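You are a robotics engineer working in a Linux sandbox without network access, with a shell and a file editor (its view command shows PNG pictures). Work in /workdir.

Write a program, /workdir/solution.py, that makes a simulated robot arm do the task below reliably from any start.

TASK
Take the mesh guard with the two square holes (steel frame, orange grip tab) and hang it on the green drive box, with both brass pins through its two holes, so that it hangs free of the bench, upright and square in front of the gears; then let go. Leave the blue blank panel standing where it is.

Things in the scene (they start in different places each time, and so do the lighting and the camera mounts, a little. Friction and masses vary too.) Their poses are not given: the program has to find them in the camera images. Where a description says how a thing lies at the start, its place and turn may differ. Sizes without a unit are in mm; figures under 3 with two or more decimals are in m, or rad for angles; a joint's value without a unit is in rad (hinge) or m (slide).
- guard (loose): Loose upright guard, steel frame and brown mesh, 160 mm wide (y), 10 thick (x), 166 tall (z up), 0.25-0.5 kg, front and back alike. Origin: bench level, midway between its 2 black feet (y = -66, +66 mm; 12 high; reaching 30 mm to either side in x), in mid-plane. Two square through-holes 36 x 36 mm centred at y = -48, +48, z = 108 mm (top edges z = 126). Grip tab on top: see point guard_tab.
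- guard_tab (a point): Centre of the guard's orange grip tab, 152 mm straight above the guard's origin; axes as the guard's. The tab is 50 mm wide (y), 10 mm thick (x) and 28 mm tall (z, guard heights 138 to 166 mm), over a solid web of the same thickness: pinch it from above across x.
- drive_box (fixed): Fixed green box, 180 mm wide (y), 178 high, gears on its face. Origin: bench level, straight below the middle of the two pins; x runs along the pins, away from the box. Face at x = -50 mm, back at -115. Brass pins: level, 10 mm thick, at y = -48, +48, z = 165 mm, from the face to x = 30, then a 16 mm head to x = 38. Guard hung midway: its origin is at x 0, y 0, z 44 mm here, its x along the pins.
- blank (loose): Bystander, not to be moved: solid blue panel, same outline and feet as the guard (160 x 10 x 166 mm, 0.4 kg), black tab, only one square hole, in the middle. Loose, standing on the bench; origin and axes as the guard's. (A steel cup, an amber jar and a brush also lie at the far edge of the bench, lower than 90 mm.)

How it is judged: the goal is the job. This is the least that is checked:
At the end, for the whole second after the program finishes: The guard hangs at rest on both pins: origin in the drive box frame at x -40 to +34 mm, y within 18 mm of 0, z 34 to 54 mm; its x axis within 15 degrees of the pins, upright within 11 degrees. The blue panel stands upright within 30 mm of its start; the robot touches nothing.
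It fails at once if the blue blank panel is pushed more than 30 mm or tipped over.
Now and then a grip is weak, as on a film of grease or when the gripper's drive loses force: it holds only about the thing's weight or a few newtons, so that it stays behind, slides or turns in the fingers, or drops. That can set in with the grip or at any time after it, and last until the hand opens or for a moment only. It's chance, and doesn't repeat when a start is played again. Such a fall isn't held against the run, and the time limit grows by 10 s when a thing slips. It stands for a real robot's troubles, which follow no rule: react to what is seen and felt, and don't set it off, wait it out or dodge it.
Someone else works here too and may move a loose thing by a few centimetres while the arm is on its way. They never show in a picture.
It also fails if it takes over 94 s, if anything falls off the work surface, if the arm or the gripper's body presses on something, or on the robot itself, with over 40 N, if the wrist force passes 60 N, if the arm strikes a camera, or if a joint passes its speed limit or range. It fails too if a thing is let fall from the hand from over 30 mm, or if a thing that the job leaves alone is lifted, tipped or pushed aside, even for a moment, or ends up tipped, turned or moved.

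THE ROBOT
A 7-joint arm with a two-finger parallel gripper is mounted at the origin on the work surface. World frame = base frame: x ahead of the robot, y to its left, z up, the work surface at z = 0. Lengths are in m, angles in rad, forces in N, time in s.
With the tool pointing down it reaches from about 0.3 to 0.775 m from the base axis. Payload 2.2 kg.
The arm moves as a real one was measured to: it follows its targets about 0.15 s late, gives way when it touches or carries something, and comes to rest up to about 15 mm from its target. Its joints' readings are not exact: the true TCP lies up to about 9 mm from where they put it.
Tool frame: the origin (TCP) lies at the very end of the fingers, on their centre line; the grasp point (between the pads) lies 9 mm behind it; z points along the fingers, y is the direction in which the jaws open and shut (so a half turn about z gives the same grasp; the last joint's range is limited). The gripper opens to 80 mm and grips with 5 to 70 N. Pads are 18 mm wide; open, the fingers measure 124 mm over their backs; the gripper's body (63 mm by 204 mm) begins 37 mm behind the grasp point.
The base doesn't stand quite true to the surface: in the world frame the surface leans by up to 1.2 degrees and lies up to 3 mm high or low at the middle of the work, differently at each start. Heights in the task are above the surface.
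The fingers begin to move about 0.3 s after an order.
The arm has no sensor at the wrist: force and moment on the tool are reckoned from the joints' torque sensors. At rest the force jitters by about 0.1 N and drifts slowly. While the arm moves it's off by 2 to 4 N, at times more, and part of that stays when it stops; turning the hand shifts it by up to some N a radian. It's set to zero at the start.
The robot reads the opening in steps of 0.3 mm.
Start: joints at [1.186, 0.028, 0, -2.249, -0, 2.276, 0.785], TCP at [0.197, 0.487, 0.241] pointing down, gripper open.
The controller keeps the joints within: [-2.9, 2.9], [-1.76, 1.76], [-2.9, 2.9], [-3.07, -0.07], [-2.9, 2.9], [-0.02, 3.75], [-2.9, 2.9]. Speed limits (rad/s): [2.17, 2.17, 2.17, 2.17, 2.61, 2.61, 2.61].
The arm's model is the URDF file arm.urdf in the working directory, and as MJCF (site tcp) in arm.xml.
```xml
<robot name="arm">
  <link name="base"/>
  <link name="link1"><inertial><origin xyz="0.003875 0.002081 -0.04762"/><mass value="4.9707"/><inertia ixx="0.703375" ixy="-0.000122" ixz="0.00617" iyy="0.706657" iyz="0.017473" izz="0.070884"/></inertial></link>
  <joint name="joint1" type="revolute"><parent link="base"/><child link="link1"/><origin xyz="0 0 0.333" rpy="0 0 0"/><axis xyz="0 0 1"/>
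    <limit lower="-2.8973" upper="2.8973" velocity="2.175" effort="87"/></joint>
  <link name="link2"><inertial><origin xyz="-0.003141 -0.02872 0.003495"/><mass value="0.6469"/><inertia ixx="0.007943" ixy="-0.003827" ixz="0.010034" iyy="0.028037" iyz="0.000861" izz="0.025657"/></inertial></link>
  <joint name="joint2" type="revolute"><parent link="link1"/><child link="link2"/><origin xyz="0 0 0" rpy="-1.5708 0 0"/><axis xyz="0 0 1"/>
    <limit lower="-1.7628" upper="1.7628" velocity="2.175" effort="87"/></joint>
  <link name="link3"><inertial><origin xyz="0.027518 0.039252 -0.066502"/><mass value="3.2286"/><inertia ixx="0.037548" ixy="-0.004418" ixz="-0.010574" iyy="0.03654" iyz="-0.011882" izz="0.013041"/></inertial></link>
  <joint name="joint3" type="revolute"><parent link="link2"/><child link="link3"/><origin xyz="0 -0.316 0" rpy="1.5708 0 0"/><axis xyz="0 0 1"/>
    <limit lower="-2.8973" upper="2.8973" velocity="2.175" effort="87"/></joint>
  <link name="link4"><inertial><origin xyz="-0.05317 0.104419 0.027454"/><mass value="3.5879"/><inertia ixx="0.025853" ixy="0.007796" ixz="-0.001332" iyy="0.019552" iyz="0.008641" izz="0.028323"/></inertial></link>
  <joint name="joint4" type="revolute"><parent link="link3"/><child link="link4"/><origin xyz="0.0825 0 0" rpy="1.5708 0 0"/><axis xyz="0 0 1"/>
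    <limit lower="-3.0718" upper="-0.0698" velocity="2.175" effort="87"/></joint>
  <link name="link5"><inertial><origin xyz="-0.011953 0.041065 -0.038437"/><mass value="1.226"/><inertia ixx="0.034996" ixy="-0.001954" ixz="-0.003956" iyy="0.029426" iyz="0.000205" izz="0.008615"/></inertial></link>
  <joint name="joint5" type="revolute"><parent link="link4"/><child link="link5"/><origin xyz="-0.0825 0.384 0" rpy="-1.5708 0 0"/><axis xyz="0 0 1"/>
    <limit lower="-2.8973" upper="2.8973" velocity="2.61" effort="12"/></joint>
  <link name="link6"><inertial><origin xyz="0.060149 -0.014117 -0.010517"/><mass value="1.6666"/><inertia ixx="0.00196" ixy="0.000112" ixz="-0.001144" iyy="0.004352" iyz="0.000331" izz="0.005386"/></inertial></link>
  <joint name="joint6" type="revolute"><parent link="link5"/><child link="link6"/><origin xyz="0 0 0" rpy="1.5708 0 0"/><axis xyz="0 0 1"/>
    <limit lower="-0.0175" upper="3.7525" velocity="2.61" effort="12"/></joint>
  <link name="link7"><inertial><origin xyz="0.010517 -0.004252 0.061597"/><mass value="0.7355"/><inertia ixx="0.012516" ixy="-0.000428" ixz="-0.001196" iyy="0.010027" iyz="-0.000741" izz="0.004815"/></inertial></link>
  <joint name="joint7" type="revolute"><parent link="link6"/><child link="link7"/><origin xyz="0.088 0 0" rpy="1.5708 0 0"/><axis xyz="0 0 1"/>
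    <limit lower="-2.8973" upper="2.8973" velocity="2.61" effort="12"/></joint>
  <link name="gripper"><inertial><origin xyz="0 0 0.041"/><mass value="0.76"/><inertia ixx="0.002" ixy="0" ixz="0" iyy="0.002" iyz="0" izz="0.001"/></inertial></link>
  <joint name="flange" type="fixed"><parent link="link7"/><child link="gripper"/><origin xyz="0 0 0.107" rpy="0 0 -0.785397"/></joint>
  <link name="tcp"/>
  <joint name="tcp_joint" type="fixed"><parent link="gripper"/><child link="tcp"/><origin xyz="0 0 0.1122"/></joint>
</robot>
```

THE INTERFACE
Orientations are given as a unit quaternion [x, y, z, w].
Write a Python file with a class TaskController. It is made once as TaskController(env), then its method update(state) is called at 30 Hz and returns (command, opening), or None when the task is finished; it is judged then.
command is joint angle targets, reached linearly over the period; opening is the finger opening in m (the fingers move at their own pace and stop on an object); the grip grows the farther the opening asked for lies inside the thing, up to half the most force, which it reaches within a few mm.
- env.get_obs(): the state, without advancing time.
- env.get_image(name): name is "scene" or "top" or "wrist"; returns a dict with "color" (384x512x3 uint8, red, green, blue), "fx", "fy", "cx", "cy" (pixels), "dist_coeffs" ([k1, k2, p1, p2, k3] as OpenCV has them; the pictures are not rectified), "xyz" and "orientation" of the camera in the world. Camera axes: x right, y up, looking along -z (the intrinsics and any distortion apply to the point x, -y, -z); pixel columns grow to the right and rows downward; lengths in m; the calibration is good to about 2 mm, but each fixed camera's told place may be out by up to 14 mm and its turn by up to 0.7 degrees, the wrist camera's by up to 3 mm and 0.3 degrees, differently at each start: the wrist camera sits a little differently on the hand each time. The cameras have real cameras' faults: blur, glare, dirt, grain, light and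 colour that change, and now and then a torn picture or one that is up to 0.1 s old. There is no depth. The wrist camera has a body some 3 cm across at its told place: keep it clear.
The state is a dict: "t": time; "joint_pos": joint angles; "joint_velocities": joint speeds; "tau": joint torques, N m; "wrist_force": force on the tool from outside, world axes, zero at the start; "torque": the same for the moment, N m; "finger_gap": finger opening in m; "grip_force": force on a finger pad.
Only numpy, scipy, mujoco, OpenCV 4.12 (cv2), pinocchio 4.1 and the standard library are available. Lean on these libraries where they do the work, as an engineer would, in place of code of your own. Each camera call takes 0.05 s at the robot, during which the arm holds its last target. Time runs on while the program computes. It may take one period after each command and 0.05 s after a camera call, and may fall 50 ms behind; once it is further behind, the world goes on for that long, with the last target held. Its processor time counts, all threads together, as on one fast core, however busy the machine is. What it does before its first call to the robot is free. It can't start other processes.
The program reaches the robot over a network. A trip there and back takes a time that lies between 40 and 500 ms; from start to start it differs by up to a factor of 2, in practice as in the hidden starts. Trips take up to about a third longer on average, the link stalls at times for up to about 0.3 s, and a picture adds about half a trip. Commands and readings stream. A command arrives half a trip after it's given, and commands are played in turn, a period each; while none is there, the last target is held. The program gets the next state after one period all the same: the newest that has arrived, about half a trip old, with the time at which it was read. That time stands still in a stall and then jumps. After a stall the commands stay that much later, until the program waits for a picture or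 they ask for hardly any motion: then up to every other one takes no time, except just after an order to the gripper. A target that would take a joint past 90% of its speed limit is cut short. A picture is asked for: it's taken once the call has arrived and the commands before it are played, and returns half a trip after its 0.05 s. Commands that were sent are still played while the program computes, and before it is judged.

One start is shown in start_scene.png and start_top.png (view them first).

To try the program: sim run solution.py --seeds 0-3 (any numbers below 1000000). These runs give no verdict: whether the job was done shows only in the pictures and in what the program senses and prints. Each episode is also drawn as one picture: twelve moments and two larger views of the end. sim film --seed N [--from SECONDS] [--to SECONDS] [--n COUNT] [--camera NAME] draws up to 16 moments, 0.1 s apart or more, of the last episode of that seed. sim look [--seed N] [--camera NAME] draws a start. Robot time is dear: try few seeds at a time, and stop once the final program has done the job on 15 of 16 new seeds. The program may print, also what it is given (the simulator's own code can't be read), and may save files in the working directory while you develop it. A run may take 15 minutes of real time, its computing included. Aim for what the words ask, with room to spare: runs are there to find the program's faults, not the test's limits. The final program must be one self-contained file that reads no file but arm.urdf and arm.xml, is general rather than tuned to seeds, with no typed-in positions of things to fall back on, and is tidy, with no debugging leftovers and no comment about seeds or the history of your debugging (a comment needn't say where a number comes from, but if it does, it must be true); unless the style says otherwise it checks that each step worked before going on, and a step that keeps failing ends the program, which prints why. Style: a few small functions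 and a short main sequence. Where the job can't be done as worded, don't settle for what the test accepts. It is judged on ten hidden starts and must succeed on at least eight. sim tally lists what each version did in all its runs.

View /workdir/start_scene.png

View /workdir/start_top.png

```bash
cd /workdir; ls -la; cat arm.xml; sim --help; nproc
```

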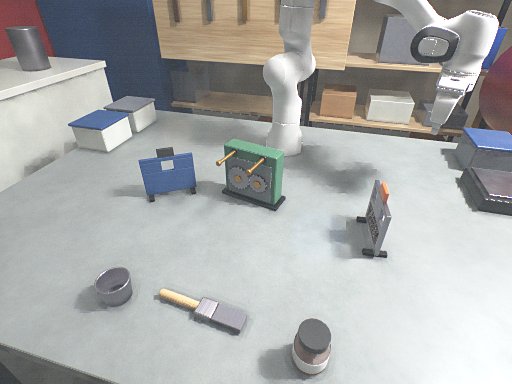

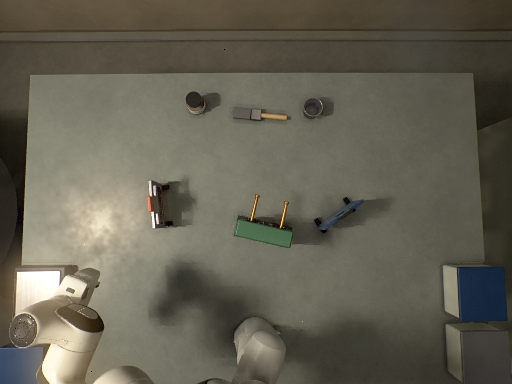

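```text
total 572
drwxr-xr-x  3 agent agent   4096 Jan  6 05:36 .
drwxr-xr-x 23 root  root    4096 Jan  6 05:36 ..
-rw-r--r--  1 agent agent   3571 Jan  1  1970 arm.urdf
-rw-r--r--  1 agent agent   2543 Jan  1  1970 arm.xml
drwxr-xr-x  2 agent agent   4096 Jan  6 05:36 pics
-rw-r--r--  1 agent agent 333147 Jan  1  1970 start_scene.png
-rw-r--r--  1 agent agent 229353 Jan  1  1970 start_top.png
<mujoco model="arm">
  <compiler angle="radian" eulerseq="XYZ"/>
  <worldbody>
    <body name="link1" pos="0 0 0.333" euler="0 0 0">
      <joint name="joint1" axis="0 0 1" range="-2.8973 2.8973" armature="0.135"/>
      <inertial pos="0.003875 0.002081 -0.04762" mass="4.9707" fullinertia="0.703375 0.706657 0.070884 -0.000122 0.00617 0.017473"/>
      <body name="link2" pos="0 0 0" euler="-1.5708 0 0">
        <joint name="joint2" axis="0 0 1" range="-1.7628 1.7628" armature="0.271"/>
        <inertial pos="-0.003141 -0.02872 0.003495" mass="0.6469" fullinertia="0.007943 0.028037 0.025657 -0.003827 0.010034 0.000861"/>
        <body name="link3" pos="0 -0.316 0" euler="1.5708 0 0">
          <joint name="joint3" axis="0 0 1" range="-2.8973 2.8973" armature="0.0984"/>
          <inertial pos="0.027518 0.039252 -0.066502" mass="3.2286" fullinertia="0.037548 0.03654 0.013041 -0.004418 -0.010574 -0.011882"/>
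          <body name="link4" pos="0.0825 0 0" euler="1.5708 0 0">
            <joint name="joint4" axis="0 0 1" range="-3.0718 -0.0698" armature="0.0771"/>
            <inertial pos="-0.05317 0.104419 0.027454" mass="3.5879" fullinertia="0.025853 0.019552 0.028323 0.007796 -0.001332 0.008641"/>
            <body name="link5" pos="-0.0825 0.384 0" euler="-1.5708 0 0">
              <joint name="joint5" axis="0 0 1" range="-2.8973 2.8973" armature="0.0378"/>
              <inertial pos="-0.011953 0.041065 -0.038437" mass="1.226" fullinertia="0.034996 0.029426 0.008615 -0.001954 -0.003956 0.000205"/>
              <body name="link6" pos="0 0 0" euler="1.5708 0 0">
                <joint name="joint6" axis="0 0 1" range="-0.0175 3.7525" armature="0.0402"/>
                <inertial pos="0.060149 -0.014117 -0.010517" mass="1.6666" fullinertia="0.00196 0.004352 0.005386 0.000112 -0.001144 0.000331"/>
                <body name="link7" pos="0.088 0 0" euler="1.5708 0 0">
                  <joint name="joint7" axis="0 0 1" range="-2.8973 2.8973" armature="0.0228"/>
                  <inertial pos="0.010517 -0.004252 0.061597" mass="0.7355" fullinertia="0.012516 0.010027 0.004815 -0.000428 -0.001196 -0.000741"/>
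                  <body name="gripper" pos="0 0 0.107" euler="0 0 -0.785397">
                    <inertial pos="0 0 0.041" mass="0.76" diaginertia="0.002 0.002 0.001"/>
                    <site name="tcp" pos="0 0 0.1122"/>
                  </body>
                </body>
              </body>
            </body>
          </body>
        </body>
      </body>
    </body>
  </worldbody>
</mujoco>usage: sim [-h] {run,look,film,tally} ...

positional arguments:
  {run,look,film,tally}

options:
  -h, --help            show this help message and exit
4
```

```bash
cd /workdir; sim run --help; sim look --help; sim film --help; for s in 1 2 3 4 5 6 7 8; do sim look --seed $s --camera top; done; sim look --seed 1 --camera wrist; ls pics
```

```text
usage: sim run [-h] [--seeds SEEDS] [--film] program

positional arguments:
  program

options:
  -h, --help     show this help message and exit
  --seeds SEEDS
  --film
usage: sim look [-h] [--seed SEED] [--camera CAMERA]

options:
  -h, --help       show this help message and exit
  --seed SEED
  --camera CAMERA
usage: sim film [-h] [--seed SEED] [--from START] [--to STOP] [--n N]
                [--camera CAMERA]

options:
  -h, --help       show this help message and exit
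  --seed SEED
  --from START
  --to STOP
  --n N
  --camera CAMERA
picture: /workdir/pics/look_1.png
picture: /workdir/pics/look_2.png
picture: /workdir/pics/look_3.png
picture: /workdir/pics/look_4.png
picture: /workdir/pics/look_5.png
picture: /workdir/pics/look_6.png
picture: /workdir/pics/look_7.png
picture: /workdir/pics/look_8.png
picture: /workdir/pics/look_9.png
look_1.png
look_2.png
look_3.png
look_4.png
look_5.png
look_6.png
look_7.png
look_8.png
look_9.png
```

```bash
cd /workdir; python3 -c "
import cv2,numpy as np
im=[cv2.imread(f'pics/look_{i}.png') for i in range(1,10)]
print([i.shape for i in im])
cv2.imwrite('m.png',np.vstack([np.hstack(im[i:i+3]) for i in (0,3,6)]))"
```

View /workdir/m.png

```text
[(384, 512, 3), (384, 512, 3), (384, 512, 3), (384, 512, 3), (384, 512, 3), (384, 512, 3), (384, 512, 3), (384, 512, 3), (384, 512, 3)]
```

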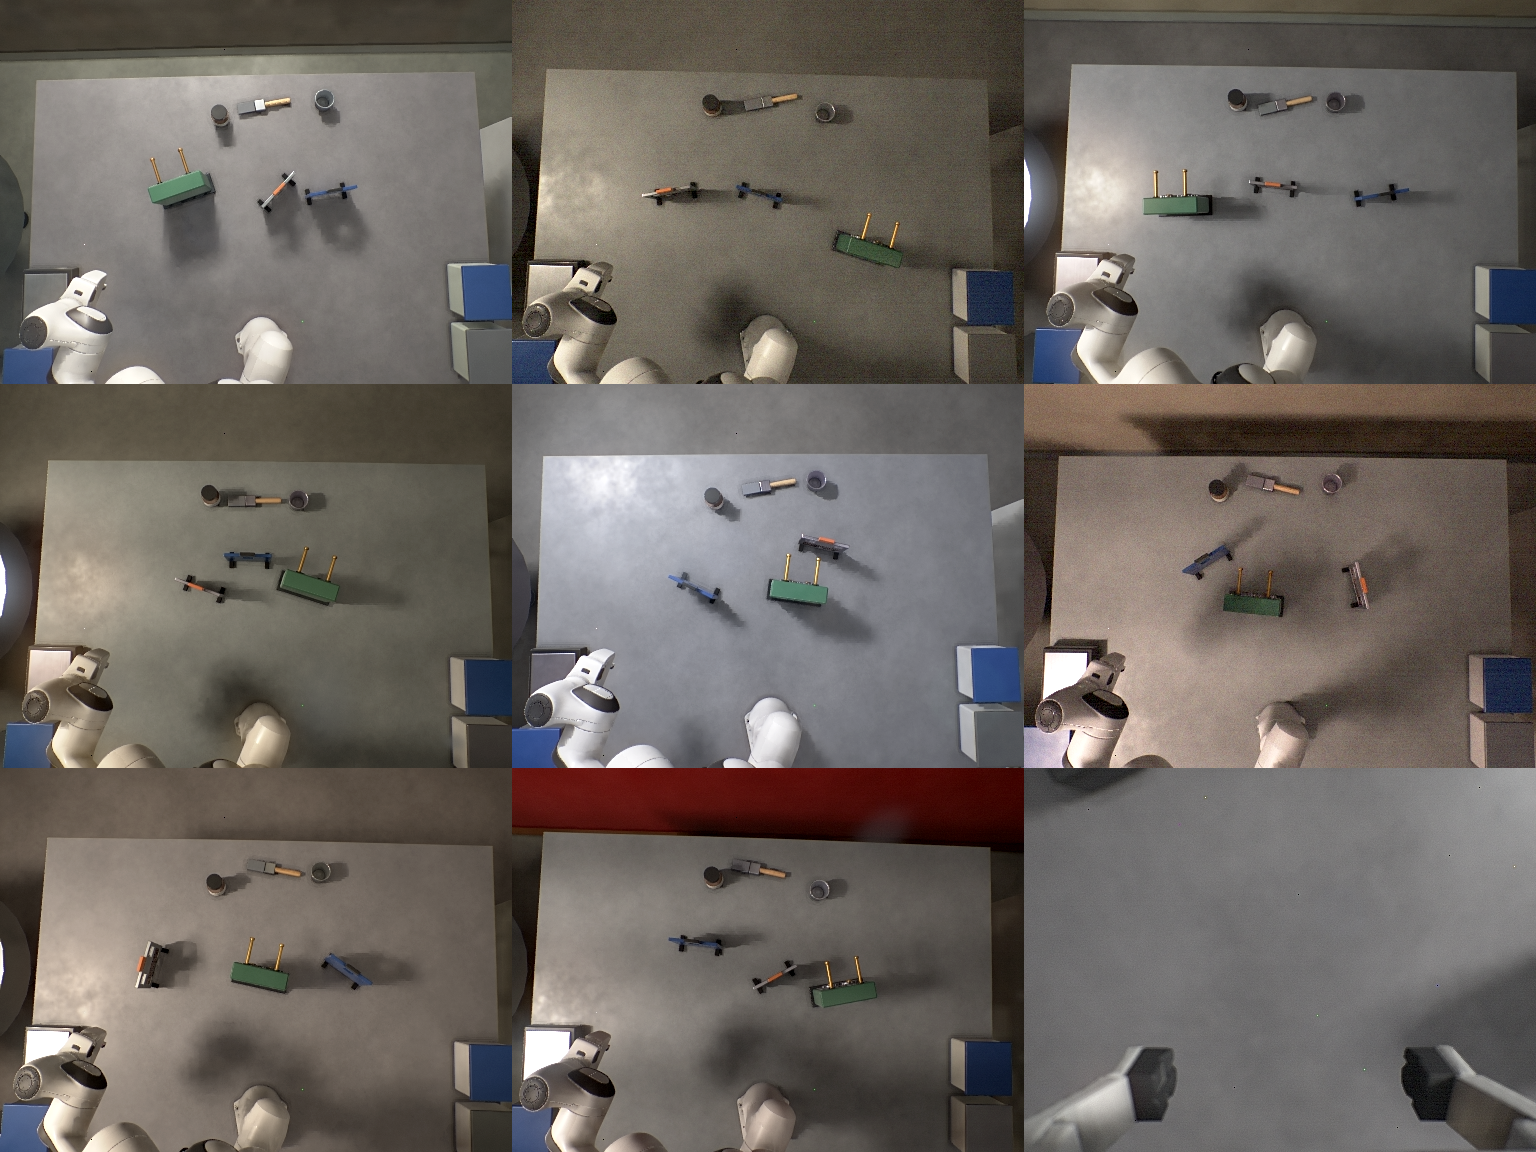

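```bash
cd /workdir; mkdir -p data; cat > probe.py <<'E'
import numpy as np, pickle, time, mujoco, os
from scipy.spatial.transform import Rotation as R
np.set_printoptions(precision=4,suppress=True)
class TaskController:
    def __init__(s,env):
        s.env=env; s.n=0
    def update(s,st):
        if s.n==0:
            print(st)
            d={}
            for c in ('top','scene','wrist'):
                d[c]=s.env.get_image(c); print(c,{k:v for k,v in d[c].items() if k!='color'}, s.env.get_obs()['t'])
            d['st']=st
            m=mujoco.MjModel.from_xml_path('arm.xml'); dd=mujoco.MjData(m); dd.qpos[:]=st['joint_pos']; mujoco.mj_kinematics(m,dd)
            Rt=dd.site_xmat[0].reshape(3,3); p=dd.site_xpos[0]
            print('tcp',p,Rt); print('cam in tool',Rt.T@(np.array(d['wrist']['xyz'])-p), Rt.T@R.from_quat(d['wrist']['orientation']).as_matrix())
            pickle.dump(d,open(f'data/start_{len(os.listdir("data"))}.pkl','wb'))
            s.q=st['joint_pos']
        s.n+=1
        if s.n>3: return None
        return s.q,0.08
E
sim run probe.py --seeds 1-2; ls data pics
```

```text
seed 1: ran (3.18 s)
  peaks (forces smoothed over 0.04 s; joint_speed as a share of its limit): {'wrist_N': 0.1, 'joint_speed': 0.0}
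  printed:
    {'t': 0.0, 'joint_pos': array([ 1.1859,  0.0309,  0.0003, -2.2482, -0.    ,  2.2763,  0.7854]), 'joint_velocities': array([-0.0009,  0.0002,  0.0008,  0.0006,  0.0004,  0.0003,  0.0003]), 'tau': array([ -0.5171, -29.6948,  -0.4308,  21.3854,   0.5023,   2.4135,
            -0.0203]), 'wrist_force': array([0., 0., 0.]), 'torque': array([ 0.0047, -0.0108,  0.0032]), 'grip_force': 0.0, 'finger_gap': 0.08058}
    top {'fx': 345.69066666666663, 'fy': 345.25333333333333, 'cx': 259.22266666666667, 'cy': 191.72933333333333, 'dist_coeffs': array([-0.0562,  0.0644,  0.0006,  0.0008, -0.0208]), 'xyz': array([0.4317, 0.0076, 1.2684]), 'orientation': array([-0.0242,  0.0204,  0.7138, -0.6996])} 0.3667
    scene {'fx': 294.14399999999995, 'fy': 294.14399999999995, 'cx': 255.5, 'cy': 191.5, 'dist_coeffs': array([0., 0., 0., 0., 0.]), 'xyz': array([1.1467, 0.1454, 0.5226]), 'orientation': array([0.3028, 0.3665, 0.6872, 0.5494])} 0.8083
    wrist {'fx': 313.112, 'fy': 312.664, 'cx': 255.58800000000002, 'cy': 188.196, 'dist_coeffs': array([-0.0549,  0.062 ,  0.0002, -0.    , -0.021 ]), 'xyz': array([0.22  , 0.5542, 0.3314]), 'orientation': array([-0.1632,  0.0318, -0.1883,  0.9679])} 1.4333
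    tcp [0.1969 0.4866 0.2397] [[ 0.3752  0.9269 -0.0011]
     [ 0.9269 -0.3752 -0.0026]
     [-0.0028 -0.     -1.    ]]
    cam in tool [ 0.0711 -0.004  -0.0919] [[ 0.0003  0.9456  0.3253]
     [ 1.     -0.0003  0.    ]
     [ 0.0001  0.3253 -0.9456]]
seed 2: ran (4.15 s)
  peaks (forces smoothed over 0.04 s; joint_speed as a share of its limit): {'wrist_N': 0.09, 'joint_speed': 0.0}
  printed:
    {'t': 0.0, 'joint_pos': array([ 1.1859,  0.0309,  0.0002, -2.2482, -0.    ,  2.2763,  0.7854]), 'joint_velocities': array([ 0.0005, -0.0002,  0.0004, -0.0011,  0.0005, -0.0005,  0.0001]), 'tau': array([ -0.0915, -30.1861,  -0.0477,  21.1287,   0.4743,   2.3663,
            -0.0478]), 'wrist_force': array([0., 0., 0.]), 'torque': array([ 0.0012,  0.0062, -0.0034]), 'grip_force': 0.0, 'finger_gap': 0.08058}
    top {'fx': 345.69066666666663, 'fy': 345.25333333333333, 'cx': 259.22266666666667, 'cy': 191.72933333333333, 'dist_coeffs': array([-0.0562,  0.0644,  0.0006,  0.0008, -0.0208]), 'xyz': array([0.4247, 0.0016, 1.2807]), 'orientation': array([ 0.0256, -0.0323, -0.7017,  0.7113])} 0.5083
    scene {'fx': 294.14399999999995, 'fy': 294.14399999999995, 'cx': 255.5, 'cy': 191.5, 'dist_coeffs': array([0., 0., 0., 0., 0.]), 'xyz': array([1.1465, 0.1687, 0.5614]), 'orientation': array([0.2775, 0.3653, 0.7069, 0.5383])} 1.3667
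    wrist {'fx': 313.112, 'fy': 312.664, 'cx': 255.58800000000002, 'cy': 188.196, 'dist_coeffs': array([-0.0549,  0.062 ,  0.0002, -0.    , -0.021 ]), 'xyz': array([0.2201, 0.5542, 0.3314]), 'orientation': array([-0.1632,  0.0318, -0.1884,  0.9679])} 2.15
    tcp [0.197  0.4865 0.2397] [[ 0.3753  0.9269 -0.001 ]
     [ 0.9269 -0.3753 -0.0026]
     [-0.0028  0.     -1.    ]]
    cam in tool [ 0.0711 -0.004  -0.0919] [[ 0.0003  0.9456  0.3253]
     [ 1.     -0.0003  0.    ]
     [ 0.0001  0.3253 -0.9456]]
seed 1 drawn, picture: /workdir/pics/film_2_1.png
seed 2 drawn, picture: /workdir/pics/film_2_2.png
2 run
data:
start_0.pkl
start_1.pkl

pics:
film_2_1.png
film_2_2.png
look_1.png
look_2.png
look_3.png
look_4.png
look_5.png
look_6.png
look_7.png
look_8.png
look_9.png
```

```bash
cd /workdir; cat > probe.py <<'E'
import numpy as np, pickle, time, mujoco, os, cv2
from scipy.spatial.transform import Rotation as R
np.set_printoptions(precision=4,suppress=True,linewidth=200)
M=mujoco.MjModel.from_xml_path('arm.xml'); D=mujoco.MjData(M)
Q0=np.array([1.186, 0.028, 0, -2.249, -0, 2.276, 0.785])
def fk(q):
    D.qpos[:]=q; mujoco.mj_kinematics(M,D); mujoco.mj_comPos(M,D)
    return D.site_xpos[0].copy(), D.site_xmat[0].reshape(3,3).copy()
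def ik(p,yaw,q):
    Rt=R.from_euler('xz',[np.pi,yaw]).as_matrix(); q=q.copy(); J=np.zeros((6,7))
    for _ in range(8):
        a,b=fk(q); e=np.r_[p-a,R.from_matrix(Rt@b.T).as_rotvec()]
        mujoco.mj_jacSite(M,D,J[:3],J[3:],0); i=[0,1,3,4,5,6]
        q[i]+=np.linalg.solve(J[:,i],e)
    return q
def back(im,px,z):
    K=np.array([[im['fx'],0,im['cx']],[0,im['fy'],im['cy']],[0,0,1]])
    n=cv2.undistortPoints(np.array(px,float).reshape(-1,1,2),K,im['dist_coeffs'])[:,0]
    d=R.from_quat(im['orientation']).apply(np.c_[n[:,0],-n[:,1],-np.ones(len(n))])
    return im['xyz']+d*((z-im['xyz'][2])/d[:,2])[:,None]
class TaskController:
    def __init__(s,env):
        s.env=env; s.g=s.main(); s.log=[]; s.ims=[]; s.op=0.08
    def update(s,st):
        s.st=st; r=next(s.g,None)
        if r is None: pickle.dump((s.log,s.ims),open(f'data/p_{len(os.listdir("data"))}.pkl','wb'))
        else: s.log.append((st,r[0]))
        return r
    def move(s,p,yaw,T,wait=1.0):
        p=np.array(p); n=int(T*30)
        for k in range(1,n+1):
            u=k/n; u=u**3*(10-15*u+6*u*u)
            s.q=ik(s.p+(p-s.p)*u,s.yaw+(yaw-s.yaw)*u,s.q); yield s.q,s.op
        s.p,s.yaw=p,yaw
        for k in range(int(wait*30)): yield s.q,s.op
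    def pic(s,c):
        im=s.env.get_image(c); im['st']=s.env.get_obs(); im['name']=c; s.ims.append(im)
        if c=='wrist':
            a,b=fk(im['st']['joint_pos']); print(im['st']['t'],'err',(a-s.p)*1e3,'cam',b.T@(im['xyz']-a),im['st']['wrist_force'])
        return im
    def main(s):
        s.q=Q0.copy(); s.p,Rt=fk(Q0); s.yaw=np.arctan2(Rt[1,0],Rt[0,0])
        top=s.pic('top'); s.pic('scene')
        c=top['color'].astype(float); c/=np.median(c[100:280,100:400].reshape(-1,3),0); c=cv2.GaussianBlur(c,(0,0),1)
        g=(c[...,1]-np.maximum(c[...,0],c[...,2]))/(c.sum(2)+.3); o=(c[...,0]-2*c[...,1]+c[...,2])/(c.sum(2)+.3)
        g[:130]=0;g[290:]=0;o[:130]=0;o[260:]=0;o[:,:100]=0;o[:,420:]=0
        v,u=np.nonzero(g>.5*g.max()); b=back(top,[np.median(u),np.median(v)],.178)[0]
        o=cv2.GaussianBlur(o,(0,0),1.5); v,u=np.unravel_index(o.argmax(),o.shape); t=back(top,[u,v],.166)[0]
        print(b,t)
        yield from s.move([.3,.4,.33],np.pi/2,1.2,0)
        for d,T in (([.08,0,.33],2.5),([.15,0,.27],1),([.15,0,.22],1),([.02,0,.27],1.2)):
            yield from s.move(np.r_[b[:2],0]+d,np.pi/2,T); s.pic('wrist')
        for d,y,T in (([0,0,.30],np.pi/2,2.5),([0,0,.24],np.pi/2,1),([0,0,.2],np.pi/2,1),([0,0,.24],0.3,2)):
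            yield from s.move(np.r_[t[:2],0]+d,y,T); s.pic('wrist')
E
sim run probe.py --seeds 2-3; ls data; python3 -c "
import pickle,cv2,numpy as np
r=[]
for k in (2,3):
    l,ims=pickle.load(open(f'data/p_{k}.pkl','rb')); a=[i['color'][...,::-1] for i in ims[2:]]
    r+= [np.hstack(a[:4]),np.hstack(a[4:])]
cv2.imwrite('m.png',np.vstack(r))"
```

View /workdir/m.png

```text
seed 2: ran (31.08 s)
  peaks (forces smoothed over 0.04 s; joint_speed as a share of its limit): {'wrist_N': 2.9, 'joint_speed': 0.71}
  printed:
    [ 0.3335 -0.3247  0.178 ] [0.5272 0.0735 0.166 ]
    6.9 err [ 0.246   0.5203 -4.0841] cam [ 0.0711 -0.004  -0.0919] [-0.5904 -0.0303  1.6366]
    9.6167 err [-4.048   0.6364 -3.1913] cam [ 0.0711 -0.004  -0.0919] [ 0.897  -1.2123 -0.9051]
    12.5667 err [-2.3962 -0.2906 -1.374 ] cam [ 0.0711 -0.004  -0.0919] [ 0.7852 -1.3279  1.0396]
    15.5833 err [ 3.1239 -2.2032 -3.1528] cam [ 0.0711 -0.004  -0.0919] [ 1.5997  0.7291 -0.3873]
    19.875 err [-0.1094 -1.1114 -3.0594] cam [ 0.0711 -0.004  -0.0919] [-0.3628  1.3308 -0.325 ]
    22.7833 err [-1.3062 -1.0517 -1.6302] cam [ 0.0711 -0.004  -0.0919] [ 0.4378 -0.1189 -0.1366]
    25.6167 err [-1.6479 -0.9059 -1.2423] cam [ 0.0711 -0.004  -0.0919] [ 1.3906 -0.9721  1.0441]
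    29.4417 err [ 3.2688 -0.1502 -6.1469] cam [ 0.0711 -0.004  -0.0919] [-0.0164 -1.9118 -0.1284]
seed 3: ran (28.8 s)
  peaks (forces smoothed over 0.04 s; joint_speed as a share of its limit): {'wrist_N': 1.49, 'joint_speed': 0.45}; upsets: ['guard was moved 25 mm at 16.6 s']
  printed:
    [0.4362 0.354  0.178 ] [0.5116 0.0516 0.166 ]
    6.3083 err [-1.0941  1.4287 -2.8724] cam [ 0.0711 -0.004  -0.0919] [-1.6064  0.6434 -2.2963]
    8.9 err [-2.8498 -0.7447 -2.462 ] cam [ 0.0711 -0.004  -0.0919] [-0.4352 -0.6815 -2.517 ]
    11.5583 err [-1.232   0.1571 -1.5766] cam [ 0.0711 -0.004  -0.0919] [-1.3727 -1.0873 -2.2528]
    14.375 err [ 0.4114  0.76   -2.3547] cam [ 0.0711 -0.004  -0.0919] [-0.8078  0.3219 -3.074 ]
    18.475 err [ 2.287   1.6133 -4.3889] cam [ 0.0711 -0.004  -0.0919] [-0.1511  1.6451 -0.8267]
    21.1667 err [-1.6612  1.1645 -1.6264] cam [ 0.0711 -0.004  -0.0919] [-0.1905  1.0145 -0.2241]
    23.75 err [-1.9155  1.0622 -1.1484] cam [ 0.0711 -0.004  -0.0919] [-1.0409 -0.2937 -0.8919]
    27.2833 err [ 3.1215  0.6575 -6.1215] cam [ 0.0711 -0.004  -0.0919] [ 0.5176 -1.5484 -3.5699]
seed 2 drawn, picture: /workdir/pics/film_4_2.png
seed 3 drawn, picture: /workdir/pics/film_4_3.png
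2 run
p_2.pkl
p_3.pkl
start_0.pkl
start_1.pkl
```

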